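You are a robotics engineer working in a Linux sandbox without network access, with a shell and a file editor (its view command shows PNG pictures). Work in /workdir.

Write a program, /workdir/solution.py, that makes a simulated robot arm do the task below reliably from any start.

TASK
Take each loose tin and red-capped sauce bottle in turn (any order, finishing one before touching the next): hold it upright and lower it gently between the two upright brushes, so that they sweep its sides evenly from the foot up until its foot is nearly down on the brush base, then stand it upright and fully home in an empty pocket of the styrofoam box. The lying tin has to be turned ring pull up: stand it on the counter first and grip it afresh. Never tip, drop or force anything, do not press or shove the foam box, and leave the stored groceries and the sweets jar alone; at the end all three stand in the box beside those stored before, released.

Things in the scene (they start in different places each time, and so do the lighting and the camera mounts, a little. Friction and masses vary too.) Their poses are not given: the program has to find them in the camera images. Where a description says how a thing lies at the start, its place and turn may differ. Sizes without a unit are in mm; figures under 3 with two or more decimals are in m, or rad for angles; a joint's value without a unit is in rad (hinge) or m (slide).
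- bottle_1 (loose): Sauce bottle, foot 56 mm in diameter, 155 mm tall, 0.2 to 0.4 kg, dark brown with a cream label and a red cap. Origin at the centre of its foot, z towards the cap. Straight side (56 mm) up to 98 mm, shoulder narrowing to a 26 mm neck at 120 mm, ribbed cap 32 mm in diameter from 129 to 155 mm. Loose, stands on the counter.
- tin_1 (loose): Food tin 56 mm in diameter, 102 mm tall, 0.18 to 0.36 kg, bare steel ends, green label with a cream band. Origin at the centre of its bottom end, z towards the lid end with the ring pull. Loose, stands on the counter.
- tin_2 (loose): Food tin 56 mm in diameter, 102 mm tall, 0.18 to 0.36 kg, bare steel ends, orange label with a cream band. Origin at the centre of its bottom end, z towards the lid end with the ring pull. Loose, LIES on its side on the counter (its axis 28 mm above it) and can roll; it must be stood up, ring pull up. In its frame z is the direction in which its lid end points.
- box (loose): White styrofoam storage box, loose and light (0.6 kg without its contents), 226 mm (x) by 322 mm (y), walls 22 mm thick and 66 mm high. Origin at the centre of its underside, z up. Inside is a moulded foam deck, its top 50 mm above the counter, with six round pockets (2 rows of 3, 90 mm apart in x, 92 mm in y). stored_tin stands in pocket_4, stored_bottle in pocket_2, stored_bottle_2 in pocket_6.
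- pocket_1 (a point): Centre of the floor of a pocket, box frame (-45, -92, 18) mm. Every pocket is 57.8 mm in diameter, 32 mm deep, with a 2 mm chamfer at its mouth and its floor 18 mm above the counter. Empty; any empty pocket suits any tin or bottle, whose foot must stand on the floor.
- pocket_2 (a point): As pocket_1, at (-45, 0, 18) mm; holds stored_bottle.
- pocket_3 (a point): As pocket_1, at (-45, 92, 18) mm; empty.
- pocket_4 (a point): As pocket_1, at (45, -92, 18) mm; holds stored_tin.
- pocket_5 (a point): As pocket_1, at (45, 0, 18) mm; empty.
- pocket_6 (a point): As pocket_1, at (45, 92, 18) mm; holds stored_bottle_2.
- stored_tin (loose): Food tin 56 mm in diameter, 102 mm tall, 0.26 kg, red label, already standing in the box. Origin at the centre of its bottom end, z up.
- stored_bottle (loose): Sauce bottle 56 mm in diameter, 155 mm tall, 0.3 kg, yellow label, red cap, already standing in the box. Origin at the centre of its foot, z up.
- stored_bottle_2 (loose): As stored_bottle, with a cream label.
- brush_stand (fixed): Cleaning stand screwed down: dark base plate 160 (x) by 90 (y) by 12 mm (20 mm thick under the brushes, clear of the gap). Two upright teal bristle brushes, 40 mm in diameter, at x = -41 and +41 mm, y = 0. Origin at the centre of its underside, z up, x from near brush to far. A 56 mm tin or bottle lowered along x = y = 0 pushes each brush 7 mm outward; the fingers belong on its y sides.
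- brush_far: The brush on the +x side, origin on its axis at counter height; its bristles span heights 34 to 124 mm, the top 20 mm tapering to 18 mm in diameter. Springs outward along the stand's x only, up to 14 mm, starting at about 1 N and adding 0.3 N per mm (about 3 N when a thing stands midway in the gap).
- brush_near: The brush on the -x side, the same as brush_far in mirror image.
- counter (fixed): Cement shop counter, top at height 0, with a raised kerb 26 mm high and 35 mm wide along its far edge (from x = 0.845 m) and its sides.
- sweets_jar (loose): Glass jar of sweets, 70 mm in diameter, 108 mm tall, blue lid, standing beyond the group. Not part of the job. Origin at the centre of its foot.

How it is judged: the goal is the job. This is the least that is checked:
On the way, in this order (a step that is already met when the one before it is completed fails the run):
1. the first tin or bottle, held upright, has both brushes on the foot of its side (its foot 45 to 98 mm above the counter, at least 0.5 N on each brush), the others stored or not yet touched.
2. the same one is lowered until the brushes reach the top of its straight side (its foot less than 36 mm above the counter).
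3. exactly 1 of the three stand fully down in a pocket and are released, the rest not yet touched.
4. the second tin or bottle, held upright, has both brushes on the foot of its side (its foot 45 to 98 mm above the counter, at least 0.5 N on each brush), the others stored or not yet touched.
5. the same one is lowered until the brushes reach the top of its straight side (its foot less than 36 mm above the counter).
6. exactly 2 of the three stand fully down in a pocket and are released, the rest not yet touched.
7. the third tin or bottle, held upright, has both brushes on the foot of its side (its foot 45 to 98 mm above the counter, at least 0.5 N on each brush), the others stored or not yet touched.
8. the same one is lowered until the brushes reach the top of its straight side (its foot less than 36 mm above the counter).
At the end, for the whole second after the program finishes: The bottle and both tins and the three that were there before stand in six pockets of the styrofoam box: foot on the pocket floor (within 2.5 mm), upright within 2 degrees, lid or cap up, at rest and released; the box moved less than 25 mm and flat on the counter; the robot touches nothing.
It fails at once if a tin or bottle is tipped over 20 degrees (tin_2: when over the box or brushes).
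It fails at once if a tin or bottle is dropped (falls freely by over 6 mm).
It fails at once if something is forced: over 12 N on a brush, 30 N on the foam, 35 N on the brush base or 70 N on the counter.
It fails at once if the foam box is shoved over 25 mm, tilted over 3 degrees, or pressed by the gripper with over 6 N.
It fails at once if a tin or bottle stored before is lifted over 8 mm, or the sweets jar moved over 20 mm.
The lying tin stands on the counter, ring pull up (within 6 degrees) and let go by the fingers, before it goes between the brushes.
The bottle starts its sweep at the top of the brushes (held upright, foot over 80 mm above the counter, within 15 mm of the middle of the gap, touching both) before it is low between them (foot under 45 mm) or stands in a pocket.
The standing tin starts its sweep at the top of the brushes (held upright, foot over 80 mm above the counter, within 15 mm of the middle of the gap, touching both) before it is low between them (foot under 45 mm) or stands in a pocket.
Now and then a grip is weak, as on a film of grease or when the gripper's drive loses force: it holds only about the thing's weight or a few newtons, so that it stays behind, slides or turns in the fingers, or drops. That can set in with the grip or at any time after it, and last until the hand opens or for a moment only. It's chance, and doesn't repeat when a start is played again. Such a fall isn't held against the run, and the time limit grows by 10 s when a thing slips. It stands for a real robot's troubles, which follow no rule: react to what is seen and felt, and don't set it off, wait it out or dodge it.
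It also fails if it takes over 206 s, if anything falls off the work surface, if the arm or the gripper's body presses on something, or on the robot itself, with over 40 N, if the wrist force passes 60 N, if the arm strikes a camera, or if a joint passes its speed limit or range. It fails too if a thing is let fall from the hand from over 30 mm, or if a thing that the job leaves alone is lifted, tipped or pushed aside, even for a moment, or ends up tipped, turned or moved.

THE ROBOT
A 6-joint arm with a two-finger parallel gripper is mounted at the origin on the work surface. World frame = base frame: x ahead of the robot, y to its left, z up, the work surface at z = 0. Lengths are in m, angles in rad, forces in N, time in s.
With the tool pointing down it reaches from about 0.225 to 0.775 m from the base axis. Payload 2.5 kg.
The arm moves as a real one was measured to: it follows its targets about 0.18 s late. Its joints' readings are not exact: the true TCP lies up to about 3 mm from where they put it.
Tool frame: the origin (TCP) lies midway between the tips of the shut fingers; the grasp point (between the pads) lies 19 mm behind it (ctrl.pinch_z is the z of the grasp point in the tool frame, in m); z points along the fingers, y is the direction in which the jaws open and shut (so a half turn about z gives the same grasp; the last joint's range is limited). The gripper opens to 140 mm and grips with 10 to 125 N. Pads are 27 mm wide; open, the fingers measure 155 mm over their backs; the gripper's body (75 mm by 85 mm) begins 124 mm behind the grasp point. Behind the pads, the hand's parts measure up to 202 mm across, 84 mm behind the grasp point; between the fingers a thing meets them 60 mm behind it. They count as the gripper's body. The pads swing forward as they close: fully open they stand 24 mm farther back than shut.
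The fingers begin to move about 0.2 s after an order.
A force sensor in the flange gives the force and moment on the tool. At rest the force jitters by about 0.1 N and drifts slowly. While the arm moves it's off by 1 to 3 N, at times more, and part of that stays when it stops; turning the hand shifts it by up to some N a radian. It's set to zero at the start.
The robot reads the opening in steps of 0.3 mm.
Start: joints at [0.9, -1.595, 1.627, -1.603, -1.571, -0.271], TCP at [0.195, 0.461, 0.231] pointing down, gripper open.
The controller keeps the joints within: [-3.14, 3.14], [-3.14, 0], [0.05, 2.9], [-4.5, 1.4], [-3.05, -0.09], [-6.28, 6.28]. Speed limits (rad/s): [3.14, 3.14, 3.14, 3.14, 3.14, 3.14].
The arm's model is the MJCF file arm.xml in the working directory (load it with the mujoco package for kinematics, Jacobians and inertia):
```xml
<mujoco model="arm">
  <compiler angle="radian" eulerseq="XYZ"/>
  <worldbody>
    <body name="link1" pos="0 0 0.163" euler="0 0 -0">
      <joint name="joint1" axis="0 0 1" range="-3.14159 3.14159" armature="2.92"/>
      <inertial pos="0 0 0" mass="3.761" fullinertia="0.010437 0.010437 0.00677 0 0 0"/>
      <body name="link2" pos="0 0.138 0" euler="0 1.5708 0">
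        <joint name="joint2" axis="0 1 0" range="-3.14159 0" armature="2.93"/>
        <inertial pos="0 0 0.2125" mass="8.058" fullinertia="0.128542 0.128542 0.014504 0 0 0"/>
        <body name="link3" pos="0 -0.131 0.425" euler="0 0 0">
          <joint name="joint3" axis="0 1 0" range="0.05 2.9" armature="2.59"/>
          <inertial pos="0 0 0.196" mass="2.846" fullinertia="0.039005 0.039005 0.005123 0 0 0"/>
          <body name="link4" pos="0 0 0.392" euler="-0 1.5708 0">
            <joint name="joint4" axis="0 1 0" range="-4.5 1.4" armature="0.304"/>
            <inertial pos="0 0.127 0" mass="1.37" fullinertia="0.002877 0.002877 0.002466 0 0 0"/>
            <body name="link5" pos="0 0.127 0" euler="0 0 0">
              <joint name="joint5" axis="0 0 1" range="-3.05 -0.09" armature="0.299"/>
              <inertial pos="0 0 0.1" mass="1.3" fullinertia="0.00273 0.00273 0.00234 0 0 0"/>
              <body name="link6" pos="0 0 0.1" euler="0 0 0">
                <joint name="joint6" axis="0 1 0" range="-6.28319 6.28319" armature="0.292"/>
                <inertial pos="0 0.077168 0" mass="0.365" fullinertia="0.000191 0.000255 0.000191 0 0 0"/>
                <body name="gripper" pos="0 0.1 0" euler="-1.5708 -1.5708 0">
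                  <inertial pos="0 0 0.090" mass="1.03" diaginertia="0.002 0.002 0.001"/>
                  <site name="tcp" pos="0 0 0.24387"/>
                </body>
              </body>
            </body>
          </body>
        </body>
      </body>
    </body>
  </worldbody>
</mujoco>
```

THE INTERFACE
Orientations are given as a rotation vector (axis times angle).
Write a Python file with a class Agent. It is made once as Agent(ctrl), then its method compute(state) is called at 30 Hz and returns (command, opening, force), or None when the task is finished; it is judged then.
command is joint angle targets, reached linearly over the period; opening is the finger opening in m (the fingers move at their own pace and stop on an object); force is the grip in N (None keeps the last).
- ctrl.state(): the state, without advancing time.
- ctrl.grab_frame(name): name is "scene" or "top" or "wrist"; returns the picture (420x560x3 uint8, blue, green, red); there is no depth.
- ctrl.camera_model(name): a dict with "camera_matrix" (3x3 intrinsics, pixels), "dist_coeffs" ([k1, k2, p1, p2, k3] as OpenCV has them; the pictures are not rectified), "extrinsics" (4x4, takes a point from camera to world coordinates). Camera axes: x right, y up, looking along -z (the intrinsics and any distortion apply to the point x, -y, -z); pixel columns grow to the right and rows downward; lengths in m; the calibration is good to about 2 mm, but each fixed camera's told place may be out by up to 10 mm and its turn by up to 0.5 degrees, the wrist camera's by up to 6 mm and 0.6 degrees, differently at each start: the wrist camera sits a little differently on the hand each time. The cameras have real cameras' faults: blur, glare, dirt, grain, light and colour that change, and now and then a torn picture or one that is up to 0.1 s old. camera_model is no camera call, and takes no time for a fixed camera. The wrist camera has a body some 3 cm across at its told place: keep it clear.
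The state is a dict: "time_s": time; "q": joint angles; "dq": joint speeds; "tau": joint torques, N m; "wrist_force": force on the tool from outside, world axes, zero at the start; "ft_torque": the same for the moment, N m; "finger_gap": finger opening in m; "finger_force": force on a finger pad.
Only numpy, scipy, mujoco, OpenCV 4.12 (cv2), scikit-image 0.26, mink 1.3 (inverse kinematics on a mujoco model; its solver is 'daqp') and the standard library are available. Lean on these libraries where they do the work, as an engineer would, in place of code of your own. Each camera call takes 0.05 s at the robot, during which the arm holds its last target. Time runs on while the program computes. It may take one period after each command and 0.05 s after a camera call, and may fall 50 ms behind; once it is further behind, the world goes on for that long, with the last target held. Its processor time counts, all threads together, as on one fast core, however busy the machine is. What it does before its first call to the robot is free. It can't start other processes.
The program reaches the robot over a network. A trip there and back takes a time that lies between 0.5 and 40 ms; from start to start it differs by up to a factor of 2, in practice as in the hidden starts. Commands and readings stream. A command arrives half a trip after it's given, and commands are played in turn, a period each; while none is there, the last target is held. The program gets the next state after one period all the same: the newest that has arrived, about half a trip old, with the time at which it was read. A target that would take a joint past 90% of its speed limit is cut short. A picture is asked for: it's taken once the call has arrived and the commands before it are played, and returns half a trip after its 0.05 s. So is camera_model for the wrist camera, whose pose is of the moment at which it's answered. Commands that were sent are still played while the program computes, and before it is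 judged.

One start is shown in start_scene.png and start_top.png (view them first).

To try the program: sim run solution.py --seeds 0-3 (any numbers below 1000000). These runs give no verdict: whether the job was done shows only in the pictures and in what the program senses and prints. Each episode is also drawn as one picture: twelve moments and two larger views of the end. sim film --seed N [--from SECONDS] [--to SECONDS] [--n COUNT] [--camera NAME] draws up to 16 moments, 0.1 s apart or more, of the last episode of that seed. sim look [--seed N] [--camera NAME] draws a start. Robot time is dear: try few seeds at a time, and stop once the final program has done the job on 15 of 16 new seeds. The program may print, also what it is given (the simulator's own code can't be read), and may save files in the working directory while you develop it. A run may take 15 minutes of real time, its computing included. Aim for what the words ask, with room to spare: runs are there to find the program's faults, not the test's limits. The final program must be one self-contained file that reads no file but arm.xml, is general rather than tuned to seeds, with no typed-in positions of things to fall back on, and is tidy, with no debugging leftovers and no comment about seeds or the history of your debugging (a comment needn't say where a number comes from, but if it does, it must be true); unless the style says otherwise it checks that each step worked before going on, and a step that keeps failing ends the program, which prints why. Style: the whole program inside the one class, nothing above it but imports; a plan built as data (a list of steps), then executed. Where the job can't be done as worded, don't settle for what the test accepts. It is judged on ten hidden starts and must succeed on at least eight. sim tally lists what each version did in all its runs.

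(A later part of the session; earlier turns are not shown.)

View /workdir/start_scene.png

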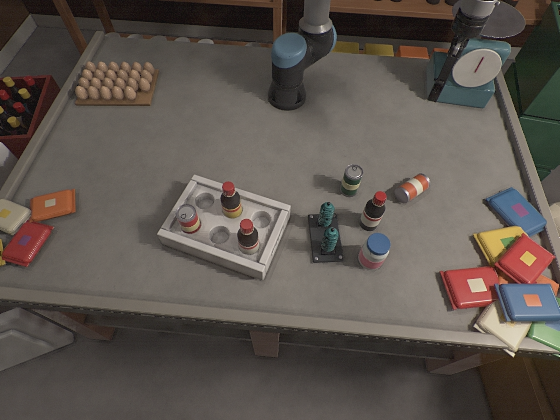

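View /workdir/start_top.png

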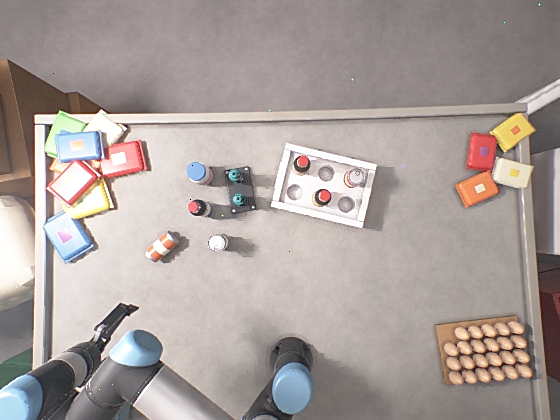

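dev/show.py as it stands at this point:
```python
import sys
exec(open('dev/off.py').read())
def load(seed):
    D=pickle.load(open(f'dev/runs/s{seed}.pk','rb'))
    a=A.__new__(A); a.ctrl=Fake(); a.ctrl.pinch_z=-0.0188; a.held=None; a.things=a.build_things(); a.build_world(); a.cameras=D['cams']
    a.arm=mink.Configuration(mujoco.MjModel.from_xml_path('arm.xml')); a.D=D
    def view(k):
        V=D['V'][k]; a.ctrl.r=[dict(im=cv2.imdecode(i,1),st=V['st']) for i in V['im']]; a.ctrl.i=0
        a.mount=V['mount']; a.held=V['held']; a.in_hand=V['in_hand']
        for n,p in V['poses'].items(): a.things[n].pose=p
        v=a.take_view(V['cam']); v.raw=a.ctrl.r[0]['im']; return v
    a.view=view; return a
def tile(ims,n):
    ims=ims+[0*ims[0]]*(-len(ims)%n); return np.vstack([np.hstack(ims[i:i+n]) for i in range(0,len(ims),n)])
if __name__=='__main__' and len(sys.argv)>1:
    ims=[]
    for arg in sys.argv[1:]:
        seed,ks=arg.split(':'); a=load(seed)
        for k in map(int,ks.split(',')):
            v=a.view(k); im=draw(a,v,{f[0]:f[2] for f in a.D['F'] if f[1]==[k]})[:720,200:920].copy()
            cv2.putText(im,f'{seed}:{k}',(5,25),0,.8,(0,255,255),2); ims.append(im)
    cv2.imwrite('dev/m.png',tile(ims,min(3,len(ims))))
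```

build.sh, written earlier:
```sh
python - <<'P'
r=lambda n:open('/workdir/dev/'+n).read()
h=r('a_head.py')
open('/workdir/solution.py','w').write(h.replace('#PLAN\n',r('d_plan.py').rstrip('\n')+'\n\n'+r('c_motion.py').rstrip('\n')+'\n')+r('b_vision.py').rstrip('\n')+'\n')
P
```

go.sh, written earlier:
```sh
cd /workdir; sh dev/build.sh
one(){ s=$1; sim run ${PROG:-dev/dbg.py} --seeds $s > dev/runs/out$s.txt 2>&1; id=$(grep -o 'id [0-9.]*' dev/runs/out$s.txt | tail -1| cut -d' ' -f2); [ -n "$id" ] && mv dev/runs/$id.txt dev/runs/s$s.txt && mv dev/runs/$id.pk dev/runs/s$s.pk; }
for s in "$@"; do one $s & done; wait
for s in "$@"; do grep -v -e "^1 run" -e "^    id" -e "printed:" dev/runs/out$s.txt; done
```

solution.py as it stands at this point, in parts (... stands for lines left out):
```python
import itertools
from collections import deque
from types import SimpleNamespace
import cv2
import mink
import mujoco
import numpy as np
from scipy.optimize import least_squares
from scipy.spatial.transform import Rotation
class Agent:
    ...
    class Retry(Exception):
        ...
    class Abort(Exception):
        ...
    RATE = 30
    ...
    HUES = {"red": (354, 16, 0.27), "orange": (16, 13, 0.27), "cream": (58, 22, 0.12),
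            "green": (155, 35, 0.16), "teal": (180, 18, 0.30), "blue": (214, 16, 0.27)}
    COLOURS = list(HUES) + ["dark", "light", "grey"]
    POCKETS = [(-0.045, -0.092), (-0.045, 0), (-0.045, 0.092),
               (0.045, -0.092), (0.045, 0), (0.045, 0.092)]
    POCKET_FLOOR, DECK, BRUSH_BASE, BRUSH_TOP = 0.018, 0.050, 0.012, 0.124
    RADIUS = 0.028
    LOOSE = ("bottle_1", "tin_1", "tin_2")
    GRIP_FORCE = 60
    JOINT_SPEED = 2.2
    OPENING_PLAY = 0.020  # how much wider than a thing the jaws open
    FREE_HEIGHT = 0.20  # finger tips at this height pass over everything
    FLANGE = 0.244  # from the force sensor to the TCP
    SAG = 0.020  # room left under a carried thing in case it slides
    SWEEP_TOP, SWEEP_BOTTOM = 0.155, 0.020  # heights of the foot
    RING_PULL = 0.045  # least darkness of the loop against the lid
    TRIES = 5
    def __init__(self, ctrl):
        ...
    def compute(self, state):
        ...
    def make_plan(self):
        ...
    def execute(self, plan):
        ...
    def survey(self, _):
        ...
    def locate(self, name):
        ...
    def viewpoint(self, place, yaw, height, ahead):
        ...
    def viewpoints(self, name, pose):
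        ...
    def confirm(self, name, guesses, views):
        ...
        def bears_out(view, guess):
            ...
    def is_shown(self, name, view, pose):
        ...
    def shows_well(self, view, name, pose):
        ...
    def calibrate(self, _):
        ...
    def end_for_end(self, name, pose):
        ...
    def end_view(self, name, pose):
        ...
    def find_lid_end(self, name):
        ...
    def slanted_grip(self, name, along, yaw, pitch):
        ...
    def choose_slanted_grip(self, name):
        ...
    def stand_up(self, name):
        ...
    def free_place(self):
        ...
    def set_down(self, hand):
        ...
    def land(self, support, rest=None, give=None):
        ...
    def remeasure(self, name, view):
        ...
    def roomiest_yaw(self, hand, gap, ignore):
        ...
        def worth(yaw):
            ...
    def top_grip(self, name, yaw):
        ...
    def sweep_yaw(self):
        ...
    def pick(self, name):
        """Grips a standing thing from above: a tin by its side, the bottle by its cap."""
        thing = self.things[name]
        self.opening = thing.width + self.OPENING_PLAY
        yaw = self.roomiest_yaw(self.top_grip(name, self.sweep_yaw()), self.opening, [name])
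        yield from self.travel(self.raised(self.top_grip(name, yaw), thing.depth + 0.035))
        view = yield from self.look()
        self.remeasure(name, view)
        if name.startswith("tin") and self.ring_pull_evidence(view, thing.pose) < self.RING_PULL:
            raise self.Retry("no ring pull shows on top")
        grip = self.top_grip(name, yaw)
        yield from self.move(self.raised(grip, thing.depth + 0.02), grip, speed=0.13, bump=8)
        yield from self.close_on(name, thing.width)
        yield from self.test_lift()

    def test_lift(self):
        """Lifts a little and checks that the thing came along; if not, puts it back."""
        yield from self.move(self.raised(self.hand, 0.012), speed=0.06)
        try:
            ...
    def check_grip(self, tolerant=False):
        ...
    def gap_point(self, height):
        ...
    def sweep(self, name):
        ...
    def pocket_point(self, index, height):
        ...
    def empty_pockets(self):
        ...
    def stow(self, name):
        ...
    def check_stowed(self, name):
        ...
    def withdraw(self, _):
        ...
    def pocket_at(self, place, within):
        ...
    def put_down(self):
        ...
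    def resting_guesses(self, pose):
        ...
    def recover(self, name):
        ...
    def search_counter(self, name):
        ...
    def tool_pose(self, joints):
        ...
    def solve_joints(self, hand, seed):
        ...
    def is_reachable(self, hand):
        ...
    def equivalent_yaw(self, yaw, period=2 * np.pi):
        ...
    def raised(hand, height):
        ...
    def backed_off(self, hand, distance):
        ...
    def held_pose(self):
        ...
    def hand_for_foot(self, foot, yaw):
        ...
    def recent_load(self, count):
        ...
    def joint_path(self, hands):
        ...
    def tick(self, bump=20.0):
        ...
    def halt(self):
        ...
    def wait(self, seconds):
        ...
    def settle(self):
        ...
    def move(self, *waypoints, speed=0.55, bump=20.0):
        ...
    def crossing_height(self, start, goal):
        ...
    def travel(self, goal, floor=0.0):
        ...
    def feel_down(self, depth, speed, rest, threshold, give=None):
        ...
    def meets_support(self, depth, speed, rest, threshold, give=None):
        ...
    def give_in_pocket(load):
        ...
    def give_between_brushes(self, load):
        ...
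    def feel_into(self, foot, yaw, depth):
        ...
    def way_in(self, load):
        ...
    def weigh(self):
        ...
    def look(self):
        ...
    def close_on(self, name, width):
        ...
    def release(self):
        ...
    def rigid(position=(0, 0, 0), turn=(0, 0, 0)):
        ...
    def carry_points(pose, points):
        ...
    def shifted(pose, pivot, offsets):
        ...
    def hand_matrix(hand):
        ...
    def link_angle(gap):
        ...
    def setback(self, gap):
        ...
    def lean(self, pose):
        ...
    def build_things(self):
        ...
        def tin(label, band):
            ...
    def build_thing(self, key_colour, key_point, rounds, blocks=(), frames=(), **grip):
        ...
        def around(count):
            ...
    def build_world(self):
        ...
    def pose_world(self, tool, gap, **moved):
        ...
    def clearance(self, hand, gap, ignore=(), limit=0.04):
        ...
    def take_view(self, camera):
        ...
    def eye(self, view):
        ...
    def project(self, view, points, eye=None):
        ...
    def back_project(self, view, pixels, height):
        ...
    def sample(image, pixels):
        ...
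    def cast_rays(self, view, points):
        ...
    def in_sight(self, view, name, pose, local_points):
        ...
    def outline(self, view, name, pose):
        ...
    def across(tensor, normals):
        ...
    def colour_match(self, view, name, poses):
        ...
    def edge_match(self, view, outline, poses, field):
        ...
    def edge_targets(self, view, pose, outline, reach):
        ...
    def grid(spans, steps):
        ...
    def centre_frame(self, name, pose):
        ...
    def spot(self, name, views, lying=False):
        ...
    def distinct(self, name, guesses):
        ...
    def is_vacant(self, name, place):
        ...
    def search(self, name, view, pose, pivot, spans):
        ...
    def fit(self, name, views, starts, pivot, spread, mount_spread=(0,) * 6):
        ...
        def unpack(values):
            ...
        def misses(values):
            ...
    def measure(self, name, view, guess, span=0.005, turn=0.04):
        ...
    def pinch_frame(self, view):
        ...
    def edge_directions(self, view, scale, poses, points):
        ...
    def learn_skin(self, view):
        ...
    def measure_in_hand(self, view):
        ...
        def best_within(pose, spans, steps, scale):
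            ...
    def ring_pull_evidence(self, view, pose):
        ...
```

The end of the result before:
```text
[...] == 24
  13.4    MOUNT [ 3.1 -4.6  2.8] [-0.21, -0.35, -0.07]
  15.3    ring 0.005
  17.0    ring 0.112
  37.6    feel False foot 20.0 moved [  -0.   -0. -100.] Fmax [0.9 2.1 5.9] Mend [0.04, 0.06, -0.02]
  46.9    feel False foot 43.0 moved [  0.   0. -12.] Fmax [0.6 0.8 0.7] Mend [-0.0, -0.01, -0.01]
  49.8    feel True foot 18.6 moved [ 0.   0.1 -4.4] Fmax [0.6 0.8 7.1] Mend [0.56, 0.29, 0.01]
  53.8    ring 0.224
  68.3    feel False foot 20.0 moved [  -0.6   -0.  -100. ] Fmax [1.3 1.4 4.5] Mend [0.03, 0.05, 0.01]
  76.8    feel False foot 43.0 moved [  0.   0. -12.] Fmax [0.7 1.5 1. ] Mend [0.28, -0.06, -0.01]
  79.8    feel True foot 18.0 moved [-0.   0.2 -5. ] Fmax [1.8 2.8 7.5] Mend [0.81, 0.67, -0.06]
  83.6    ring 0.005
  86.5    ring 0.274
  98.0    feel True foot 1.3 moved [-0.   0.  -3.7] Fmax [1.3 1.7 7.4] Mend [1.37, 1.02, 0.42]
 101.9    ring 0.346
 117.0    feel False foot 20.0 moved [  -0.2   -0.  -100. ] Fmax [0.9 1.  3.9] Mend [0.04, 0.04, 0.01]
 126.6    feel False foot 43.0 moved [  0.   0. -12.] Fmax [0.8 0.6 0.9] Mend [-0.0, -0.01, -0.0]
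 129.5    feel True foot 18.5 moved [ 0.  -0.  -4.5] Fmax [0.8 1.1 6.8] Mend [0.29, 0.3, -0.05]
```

```bash
cd /workdir && sed -n 9,26p dev/runs/s24.txt; for s in 20 21 22 23 24 8; do grep -E "fit tin_1" dev/runs/s$s.txt | head -2; done; python dev/show.py 24:7,8,9
```

View /workdir/dev/m.png

```text
  13.4    MOUNT [ 3.1 -4.6  2.8] [-0.21, -0.35, -0.07]
  13.4 locate stand [ 414.3 -164.5  200.     5.4    0. ]
  15.3    fit stand [7] [556.7 152.2   0. ] yaw 1.5 share 0.81 col 0.91
  15.3 locate tin_1 [483.5 166.5 200.    1.1   0. ]
  15.3    fit tin_1 [7] [521.2 264.4   0. ] yaw 0.0 share 0.53 col 0.20
  15.3    ring 0.005
  17.0    fit tin_1 [8] [523.5 261.8   0. ] yaw 0.0 share 0.74 col 0.16
  17.0    ring 0.112
  17.0 locate jar [553.2 283.3 240.   27.1   0. ]
  18.3    fit jar [9] [675.8 331.5  -0. ] yaw 0.0 share 0.77 col 0.16
  18.3 locate tin_2 [620.4 324.2 240.   27.6   0. ]
  19.8    fit tin_2 [10] [385.4 397.5  28. ] yaw -63.3 share 0.69 col 0.64
  19.8 locate bottle_1 [434.9 376.9 240.   40.9   0. ]
  21.2    fit bottle_1 [11] [383.9 180.6   0. ] yaw 0.0 share 0.79 col 0.57
  21.2 stand_up bottle_1 [415.  199.6 240.   25.7   0. ]
  21.2 pick bottle_1 [415.  199.6 240.   25.7   0. ]
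  22.9    fit bottle_1 [12] [382.9 180.9   0. ] yaw 0.0 share 0.81 col 0.44
  24.0 close_on bottle_1 [382.9 180.9 121.4   1.5   0. ]
  17.8    fit tin_1 [8] [417.6  97.    0. ] yaw 0.0 share 0.79 col 0.34
  52.1    fit tin_1 [20] [417.9  98.1   0. ] yaw 0.0 share 0.81 col 0.24
  16.9    fit tin_1 [7] [485.5 282.6   0. ] yaw 0.0 share 0.79 col 0.20
  54.7    fit tin_1 [19] [486.  279.9   0. ] yaw 0.0 share 0.81 col 0.19
  15.3    fit tin_1 [7] [581.  166.4   0. ] yaw 0.0 share 0.77 col 0.38
  52.1    fit tin_1 [20] [582.6 164.8   0. ] yaw 0.0 share 0.80 col 0.17
  16.9    fit tin_1 [8] [499.1 241.2   0. ] yaw 0.0 share 0.81 col 0.19
  52.7    fit tin_1 [20] [497.9 240.8   0. ] yaw 0.0 share 0.65 col 0.16
  15.3    fit tin_1 [7] [521.2 264.4   0. ] yaw 0.0 share 0.53 col 0.20
  17.0    fit tin_1 [8] [523.5 261.8   0. ] yaw 0.0 share 0.74 col 0.16
  16.3    fit tin_1 [8] [404.3 242.4   0. ] yaw 0.0 share 0.83 col 0.28
  45.5    fit tin_1 [19] [403.5 242.3   0. ] yaw 0.0 share 0.76 col 0.20
```

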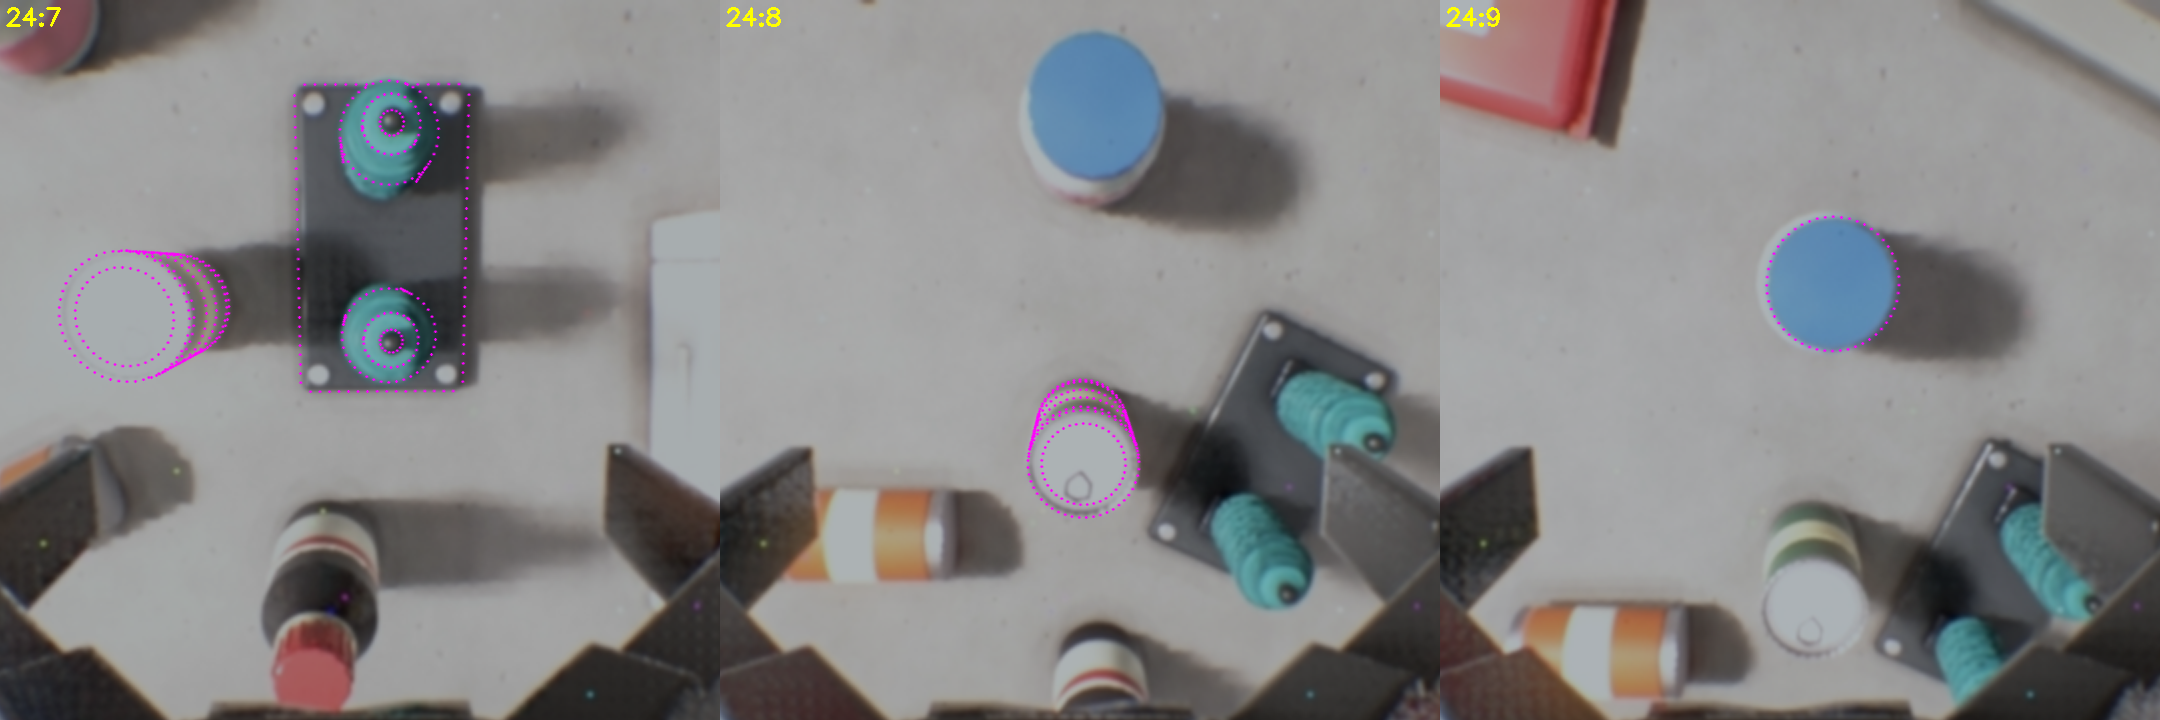

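```bash
cd /workdir && python - <<'E'
def rep(f,a,b):
    s=open(f).read(); assert s.count(a)==1,(a,s.count(a)); open(f,'w').write(s.replace(a,b))
rep('dev/d_plan.py','''        if name.startswith("tin") and self.ring_pull_evidence(view, thing.pose) < self.RING_PULL:
            raise self.Retry("no ring pull shows on top")
        grip = self.top_grip(name, yaw)
''','''        grip = self.top_grip(name, yaw)
        if name.startswith("tin") and self.ring_pull_evidence(view, thing.pose) < self.RING_PULL:
            # Glare on the lid may hide it from here, so it is looked for from elsewhere.
            measured = thing.pose
            if not (yield from self.confirm(name, [(1.0, measured)], [])):
                raise self.Retry("no ring pull shows on top")
            thing.pose = measured
            yield from self.travel(self.raised(grip, thing.depth + 0.035))
''')
E
sh dev/build.sh; awk 'length>100' solution.py; md5sum solution.py; PROG=solution.py sh dev/go.sh 100 101 102 103;  PROG=solution.py sh dev/go.sh 104 105 106 107
```

```text
58aaab6d2539e0e90f302bf4866ae7c0  solution.py
seed 100: ran (144.88 s, 2.73 s of it while the program computed)
  peaks (forces smoothed over 0.04 s; joint_speed as a share of its limit): {'wrist_N': 12.85, 'joint_speed': 0.66}
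    59.0 s, pick tin_1: it slid 3 mm and turned 0 degrees in the fingers
    Done: all three were swept and stand in the box.
seed 100 drawn, picture: /workdir/pics/film_56_100.png
seed 101: ran (154.68 s, 2.74 s of it while the program computed)
  peaks (forces smoothed over 0.04 s; joint_speed as a share of its limit): {'wrist_N': 8.75, 'joint_speed': 0.67}
    62.3 s, sweep tin_1: it slid 6 mm and turned 0 degrees in the fingers
    Done: all three were swept and stand in the box.
seed 101 drawn, picture: /workdir/pics/film_54_101.png
seed 102: ran (148.62 s, 3.31 s of it while the program computed)
  peaks (forces smoothed over 0.04 s; joint_speed as a share of its limit): {'wrist_N': 9.4, 'joint_speed': 0.66}
    94.6 s, stand_up tin_2: the grip has lost its force
    Done: all three were swept and stand in the box.
seed 102 drawn, picture: /workdir/pics/film_55_102.png
seed 103: ran (130.76 s, 2.96 s of it while the program computed)
  peaks (forces smoothed over 0.04 s; joint_speed as a share of its limit): {'wrist_N': 12.74, 'joint_speed': 0.66}
    Done: all three were swept and stand in the box.
seed 103 drawn, picture: /workdir/pics/film_57_103.png
seed 104: ran (131.23 s, 2.42 s of it while the program computed)
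  peaks (forces smoothed over 0.04 s; joint_speed as a share of its limit): {'wrist_N': 7.06, 'joint_speed': 0.66}
    Done: all three were swept and stand in the box.
seed 104 drawn, picture: /workdir/pics/film_61_104.png
seed 105: ran (140.04 s, 2.63 s of it while the program computed)
  peaks (forces smoothed over 0.04 s; joint_speed as a share of its limit): {'wrist_N': 7.4, 'joint_speed': 0.65}
    105.5 s, pick tin_2: the grip has lost its force
    Done: all three were swept and stand in the box.
seed 105 drawn, picture: /workdir/pics/film_58_105.png
seed 106: ran (133.45 s, 2.33 s of it while the program computed)
  peaks (forces smoothed over 0.04 s; joint_speed as a share of its limit): {'wrist_N': 7.83, 'joint_speed': 0.66}
    Done: all three were swept and stand in the box.
seed 106 drawn, picture: /workdir/pics/film_59_106.png
seed 107: ran (134.35 s, 2.56 s of it while the program computed)
  peaks (forces smoothed over 0.04 s; joint_speed as a share of its limit): {'wrist_N': 9.42, 'joint_speed': 0.65}
    Done: all three were swept and stand in the box.
seed 107 drawn, picture: /workdir/pics/film_60_107.png
mv: cannot stat 'dev/runs/3.txt': No such file or directory
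mv: cannot stat 'dev/runs/6.txt': No such file or directory
```

```bash
cd /workdir && PROG=solution.py sh dev/go.sh 108 109 110 111 2>/dev/null;  PROG=solution.py sh dev/go.sh 112 113 114 115 2>/dev/null; md5sum solution.py; sim tally | tail -4
```

```text
seed 108: ran (141.76 s, 2.89 s of it while the program computed)
  peaks (forces smoothed over 0.04 s; joint_speed as a share of its limit): {'wrist_N': 8.6, 'joint_speed': 0.66}
    90.5 s, stand_up tin_2: the grip has lost its force
    Done: all three were swept and stand in the box.
seed 108 drawn, picture: /workdir/pics/film_63_108.png
seed 109: ran (131.21 s, 2.49 s of it while the program computed)
  peaks (forces smoothed over 0.04 s; joint_speed as a share of its limit): {'wrist_N': 8.28, 'joint_speed': 0.66}
    Done: all three were swept and stand in the box.
seed 109 drawn, picture: /workdir/pics/film_62_109.png
seed 110: ran (132.43 s, 2.59 s of it while the program computed)
  peaks (forces smoothed over 0.04 s; joint_speed as a share of its limit): {'wrist_N': 10.35, 'joint_speed': 0.66}
    Done: all three were swept and stand in the box.
seed 110 drawn, picture: /workdir/pics/film_65_110.png
seed 111: ran (131.4 s, 2.77 s of it while the program computed)
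  peaks (forces smoothed over 0.04 s; joint_speed as a share of its limit): {'wrist_N': 7.8, 'joint_speed': 0.66}
    Done: all three were swept and stand in the box.
seed 111 drawn, picture: /workdir/pics/film_64_111.png
seed 112: ran (133.2 s, 2.45 s of it while the program computed)
  peaks (forces smoothed over 0.04 s; joint_speed as a share of its limit): {'wrist_N': 8.25, 'joint_speed': 0.67}
    Done: all three were swept and stand in the box.
seed 112 drawn, picture: /workdir/pics/film_66_112.png
seed 113: ran (155.32 s, 3.03 s of it while the program computed)
  peaks (forces smoothed over 0.04 s; joint_speed as a share of its limit): {'wrist_N': 11.6, 'joint_speed': 0.67}
    97.5 s, stand_up tin_2: it slid 5 mm and turned 1 degrees in the fingers
    Done: all three were swept and stand in the box.
seed 113 drawn, picture: /workdir/pics/film_67_113.png
seed 114: ran (135.94 s, 2.23 s of it while the program computed)
  peaks (forces smoothed over 0.04 s; joint_speed as a share of its limit): {'wrist_N': 14.39, 'joint_speed': 0.67}
    Done: all three were swept and stand in the box.
seed 114 drawn, picture: /workdir/pics/film_69_114.png
seed 115: ran (134.65 s, 2.61 s of it while the program computed)
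  peaks (forces smoothed over 0.04 s; joint_speed as a share of its limit): {'wrist_N': 8.35, 'joint_speed': 0.66}
    Done: all three were swept and stand in the box.
seed 115 drawn, picture: /workdir/pics/film_68_115.png
58aaab6d2539e0e90f302bf4866ae7c0  solution.py
version 11, dev/injC.py: 1 runs, on seeds 5; peak wrist force 11 N, highest fall 99 mm, largest shift of a thing to be left alone 0 mm
version 12, dev/injC.py: 3 runs, on seeds 8; peak wrist force 61 N, highest fall 39 mm, largest shift of a thing to be left alone 0 mm
version 13, dev/injB.py: 1 runs, on seeds 3; peak wrist force 7 N, highest fall 40 mm, largest shift of a thing to be left alone 0 mm
version 14, solution.py as it stands: 16 runs, on seeds 100-115; peak wrist force 14 N, highest fall 0 mm, largest shift of a thing to be left alone 0 mm
```

```bash
cd /workdir && python - <<'E'
import cv2,glob,numpy as np
ims=[]
for s in range(100,116):
    im=cv2.imread(glob.glob(f'pics/film_*_{s}.png')[0])[675:].copy()
    cv2.putText(im,str(s),(10,50),0,1.2,(0,255,255),3); ims.append(cv2.resize(im,None,fx=.8,fy=.8,interpolation=cv2.INTER_AREA))
for k in (0,1):
    cv2.imwrite(f'dev/end{k}.png',np.vstack([np.hstack(ims[8*k+i:8*k+i+2]) for i in range(0,8,2)]))
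E
grep -nE "seed|debug|TODO|open\(|print\(" solution.py; head -14 solution.py; wc -l solution.py; python -m pyflakes solution.py 2>&1 | head -3
```

View /workdir/dev/end0.png

View /workdir/dev/end1.png

```text
103:                print(f"{self.state['time_s']:.1f} s, {action.__name__} {name}: {reason}")
107:                    print(f"Stopped: {name} failed {self.TRIES} times.")
110:                print(f"Stopped at {action.__name__} {name}: {reason}.")
112:        print("Done: all three were swept and stand in the box.")
607:    def solve_joints(self, hand, seed):
609:        self.arm.update(np.array(seed))
import itertools
from collections import deque
from types import SimpleNamespace

import cv2
import mink
import mujoco
import numpy as np
from scipy.optimize import least_squares
from scipy.spatial.transform import Rotation


class Agent:
    """Sweeps two tins and a bottle between the brushes and stands them in the foam box.
1369 solution.py
```

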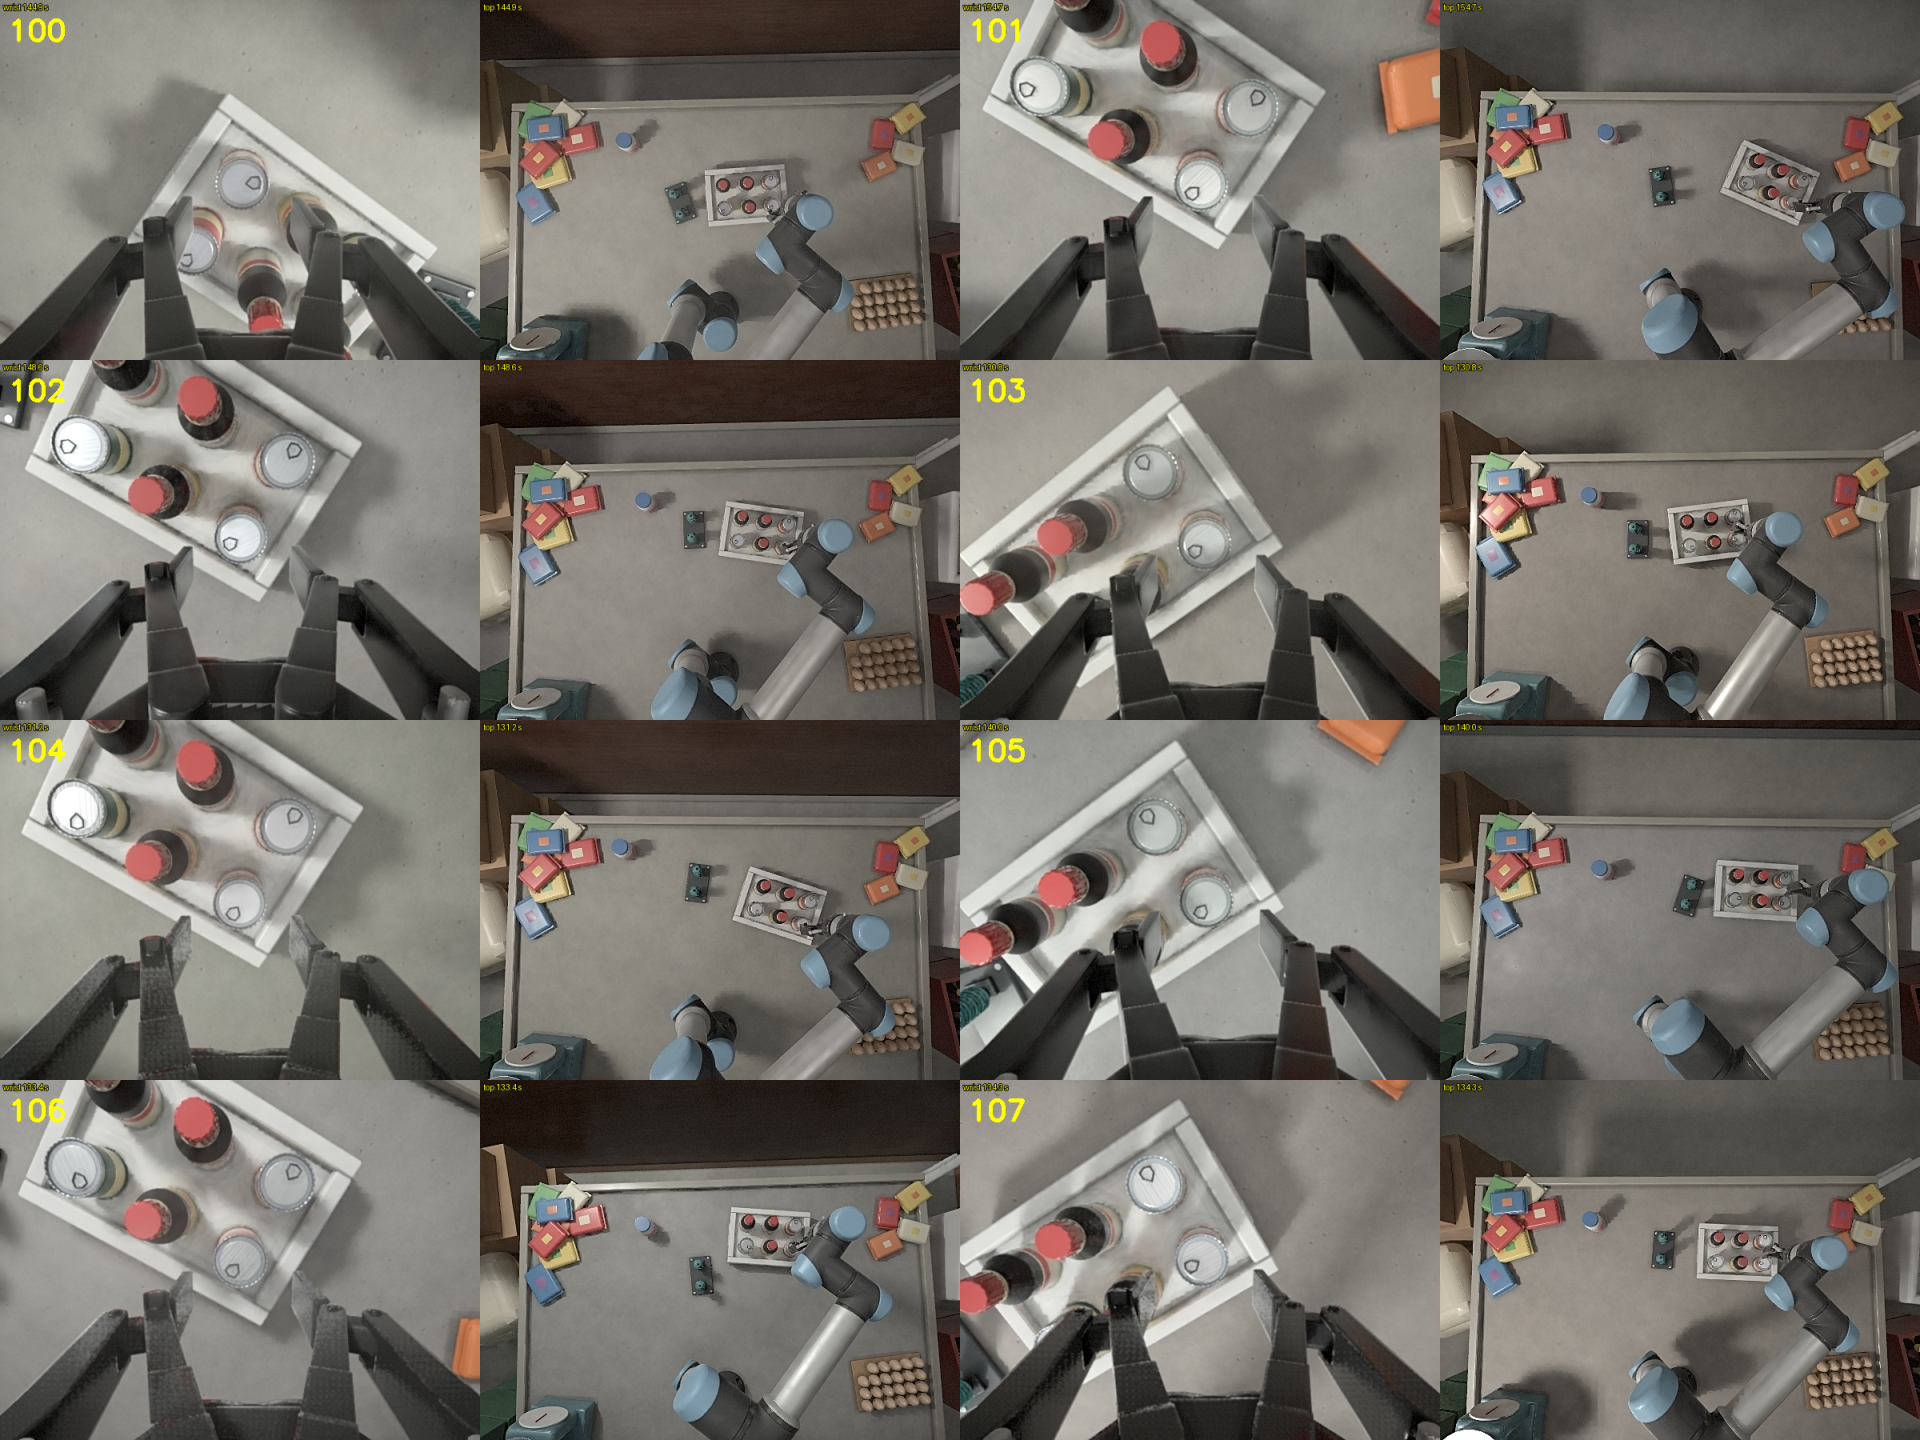

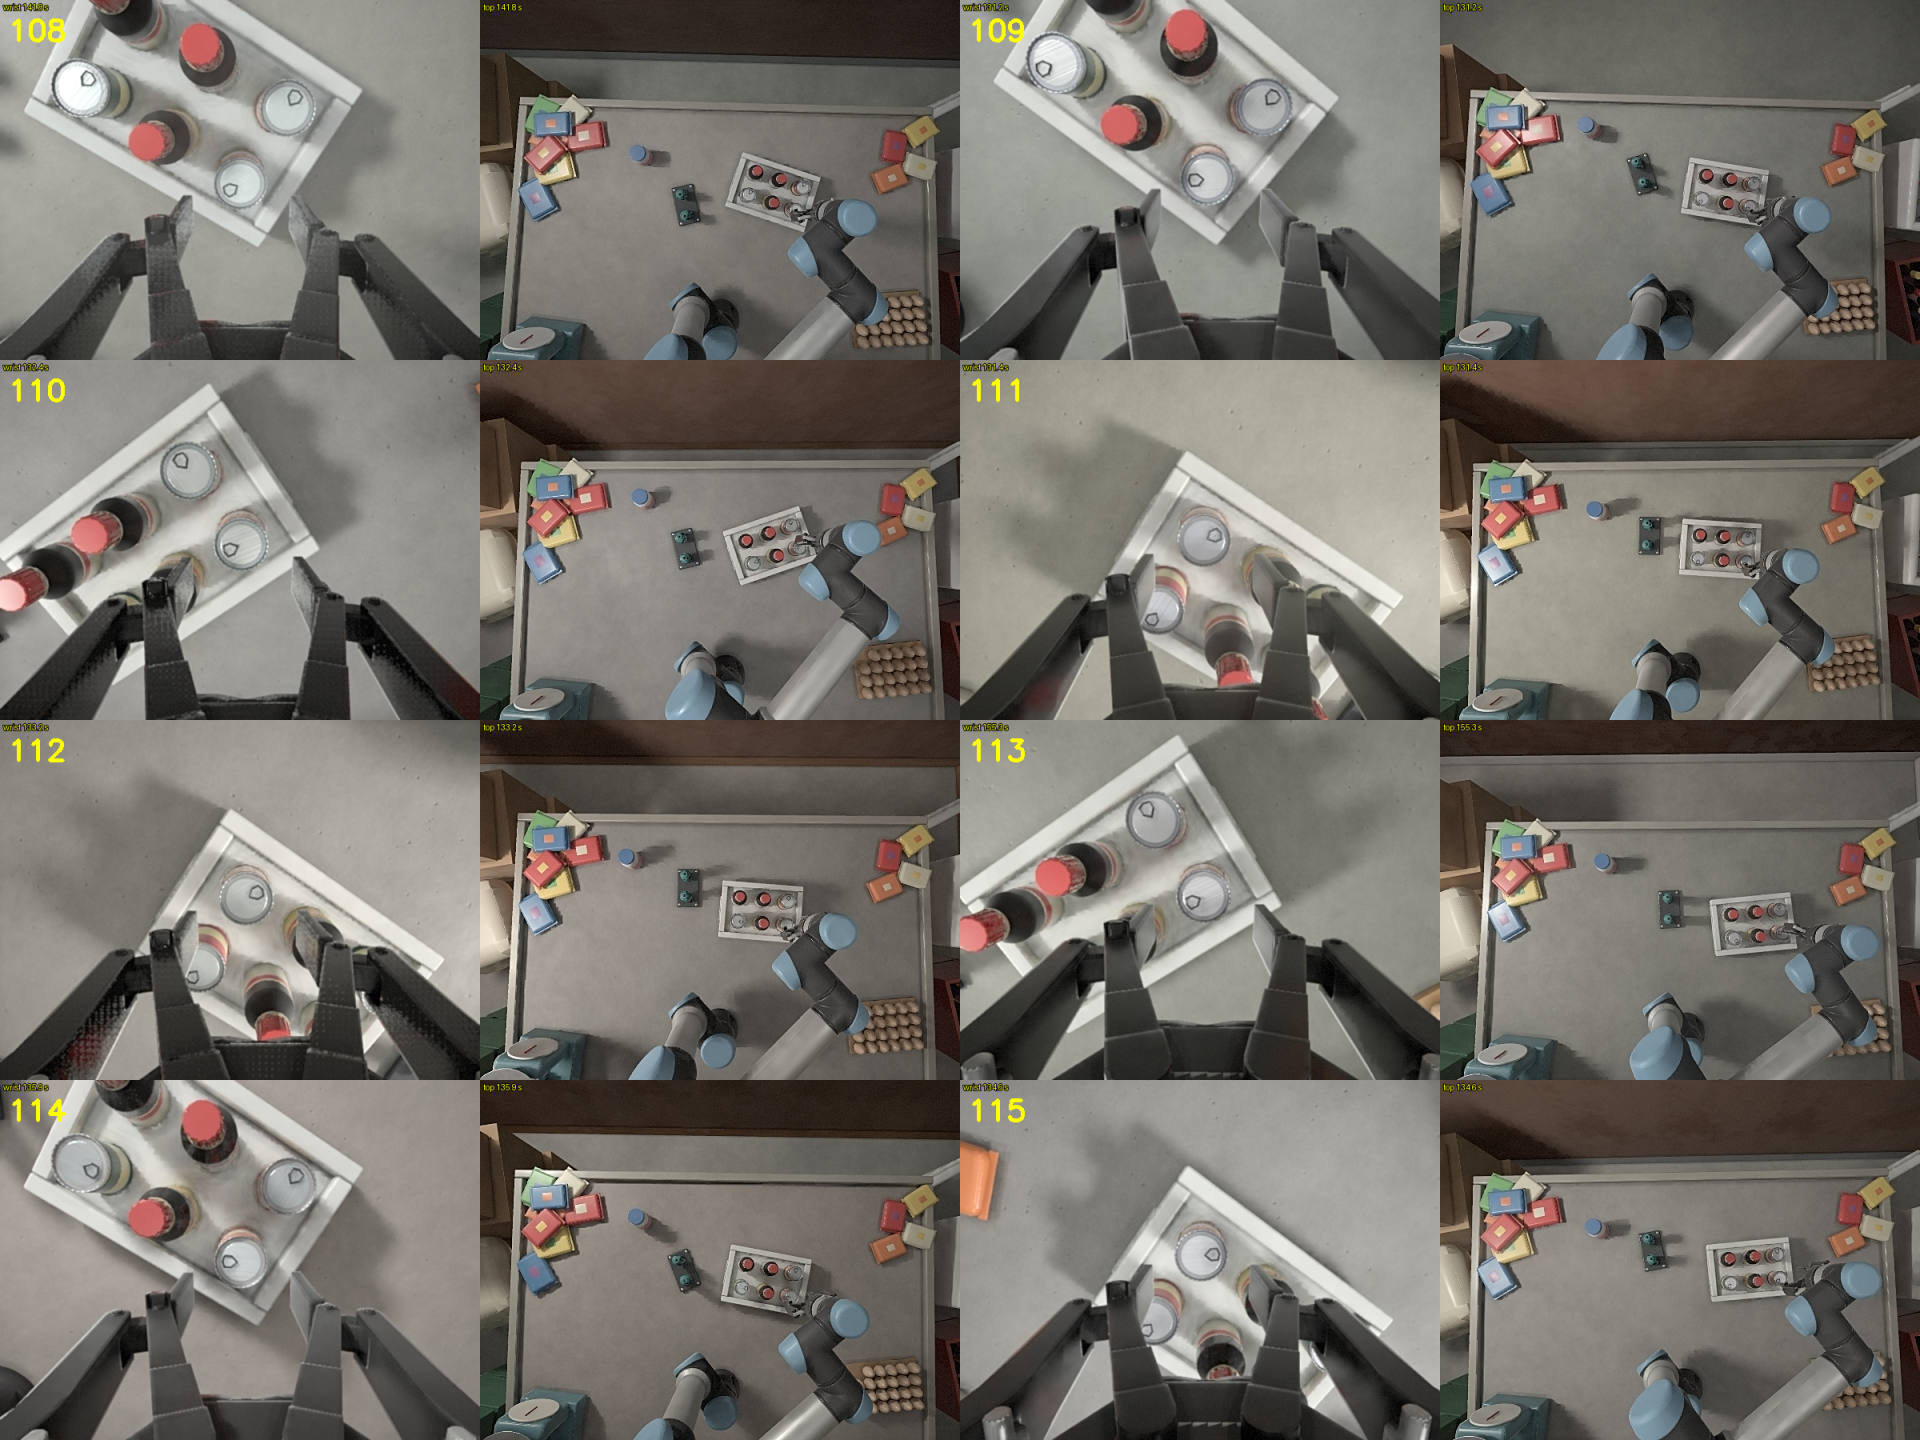

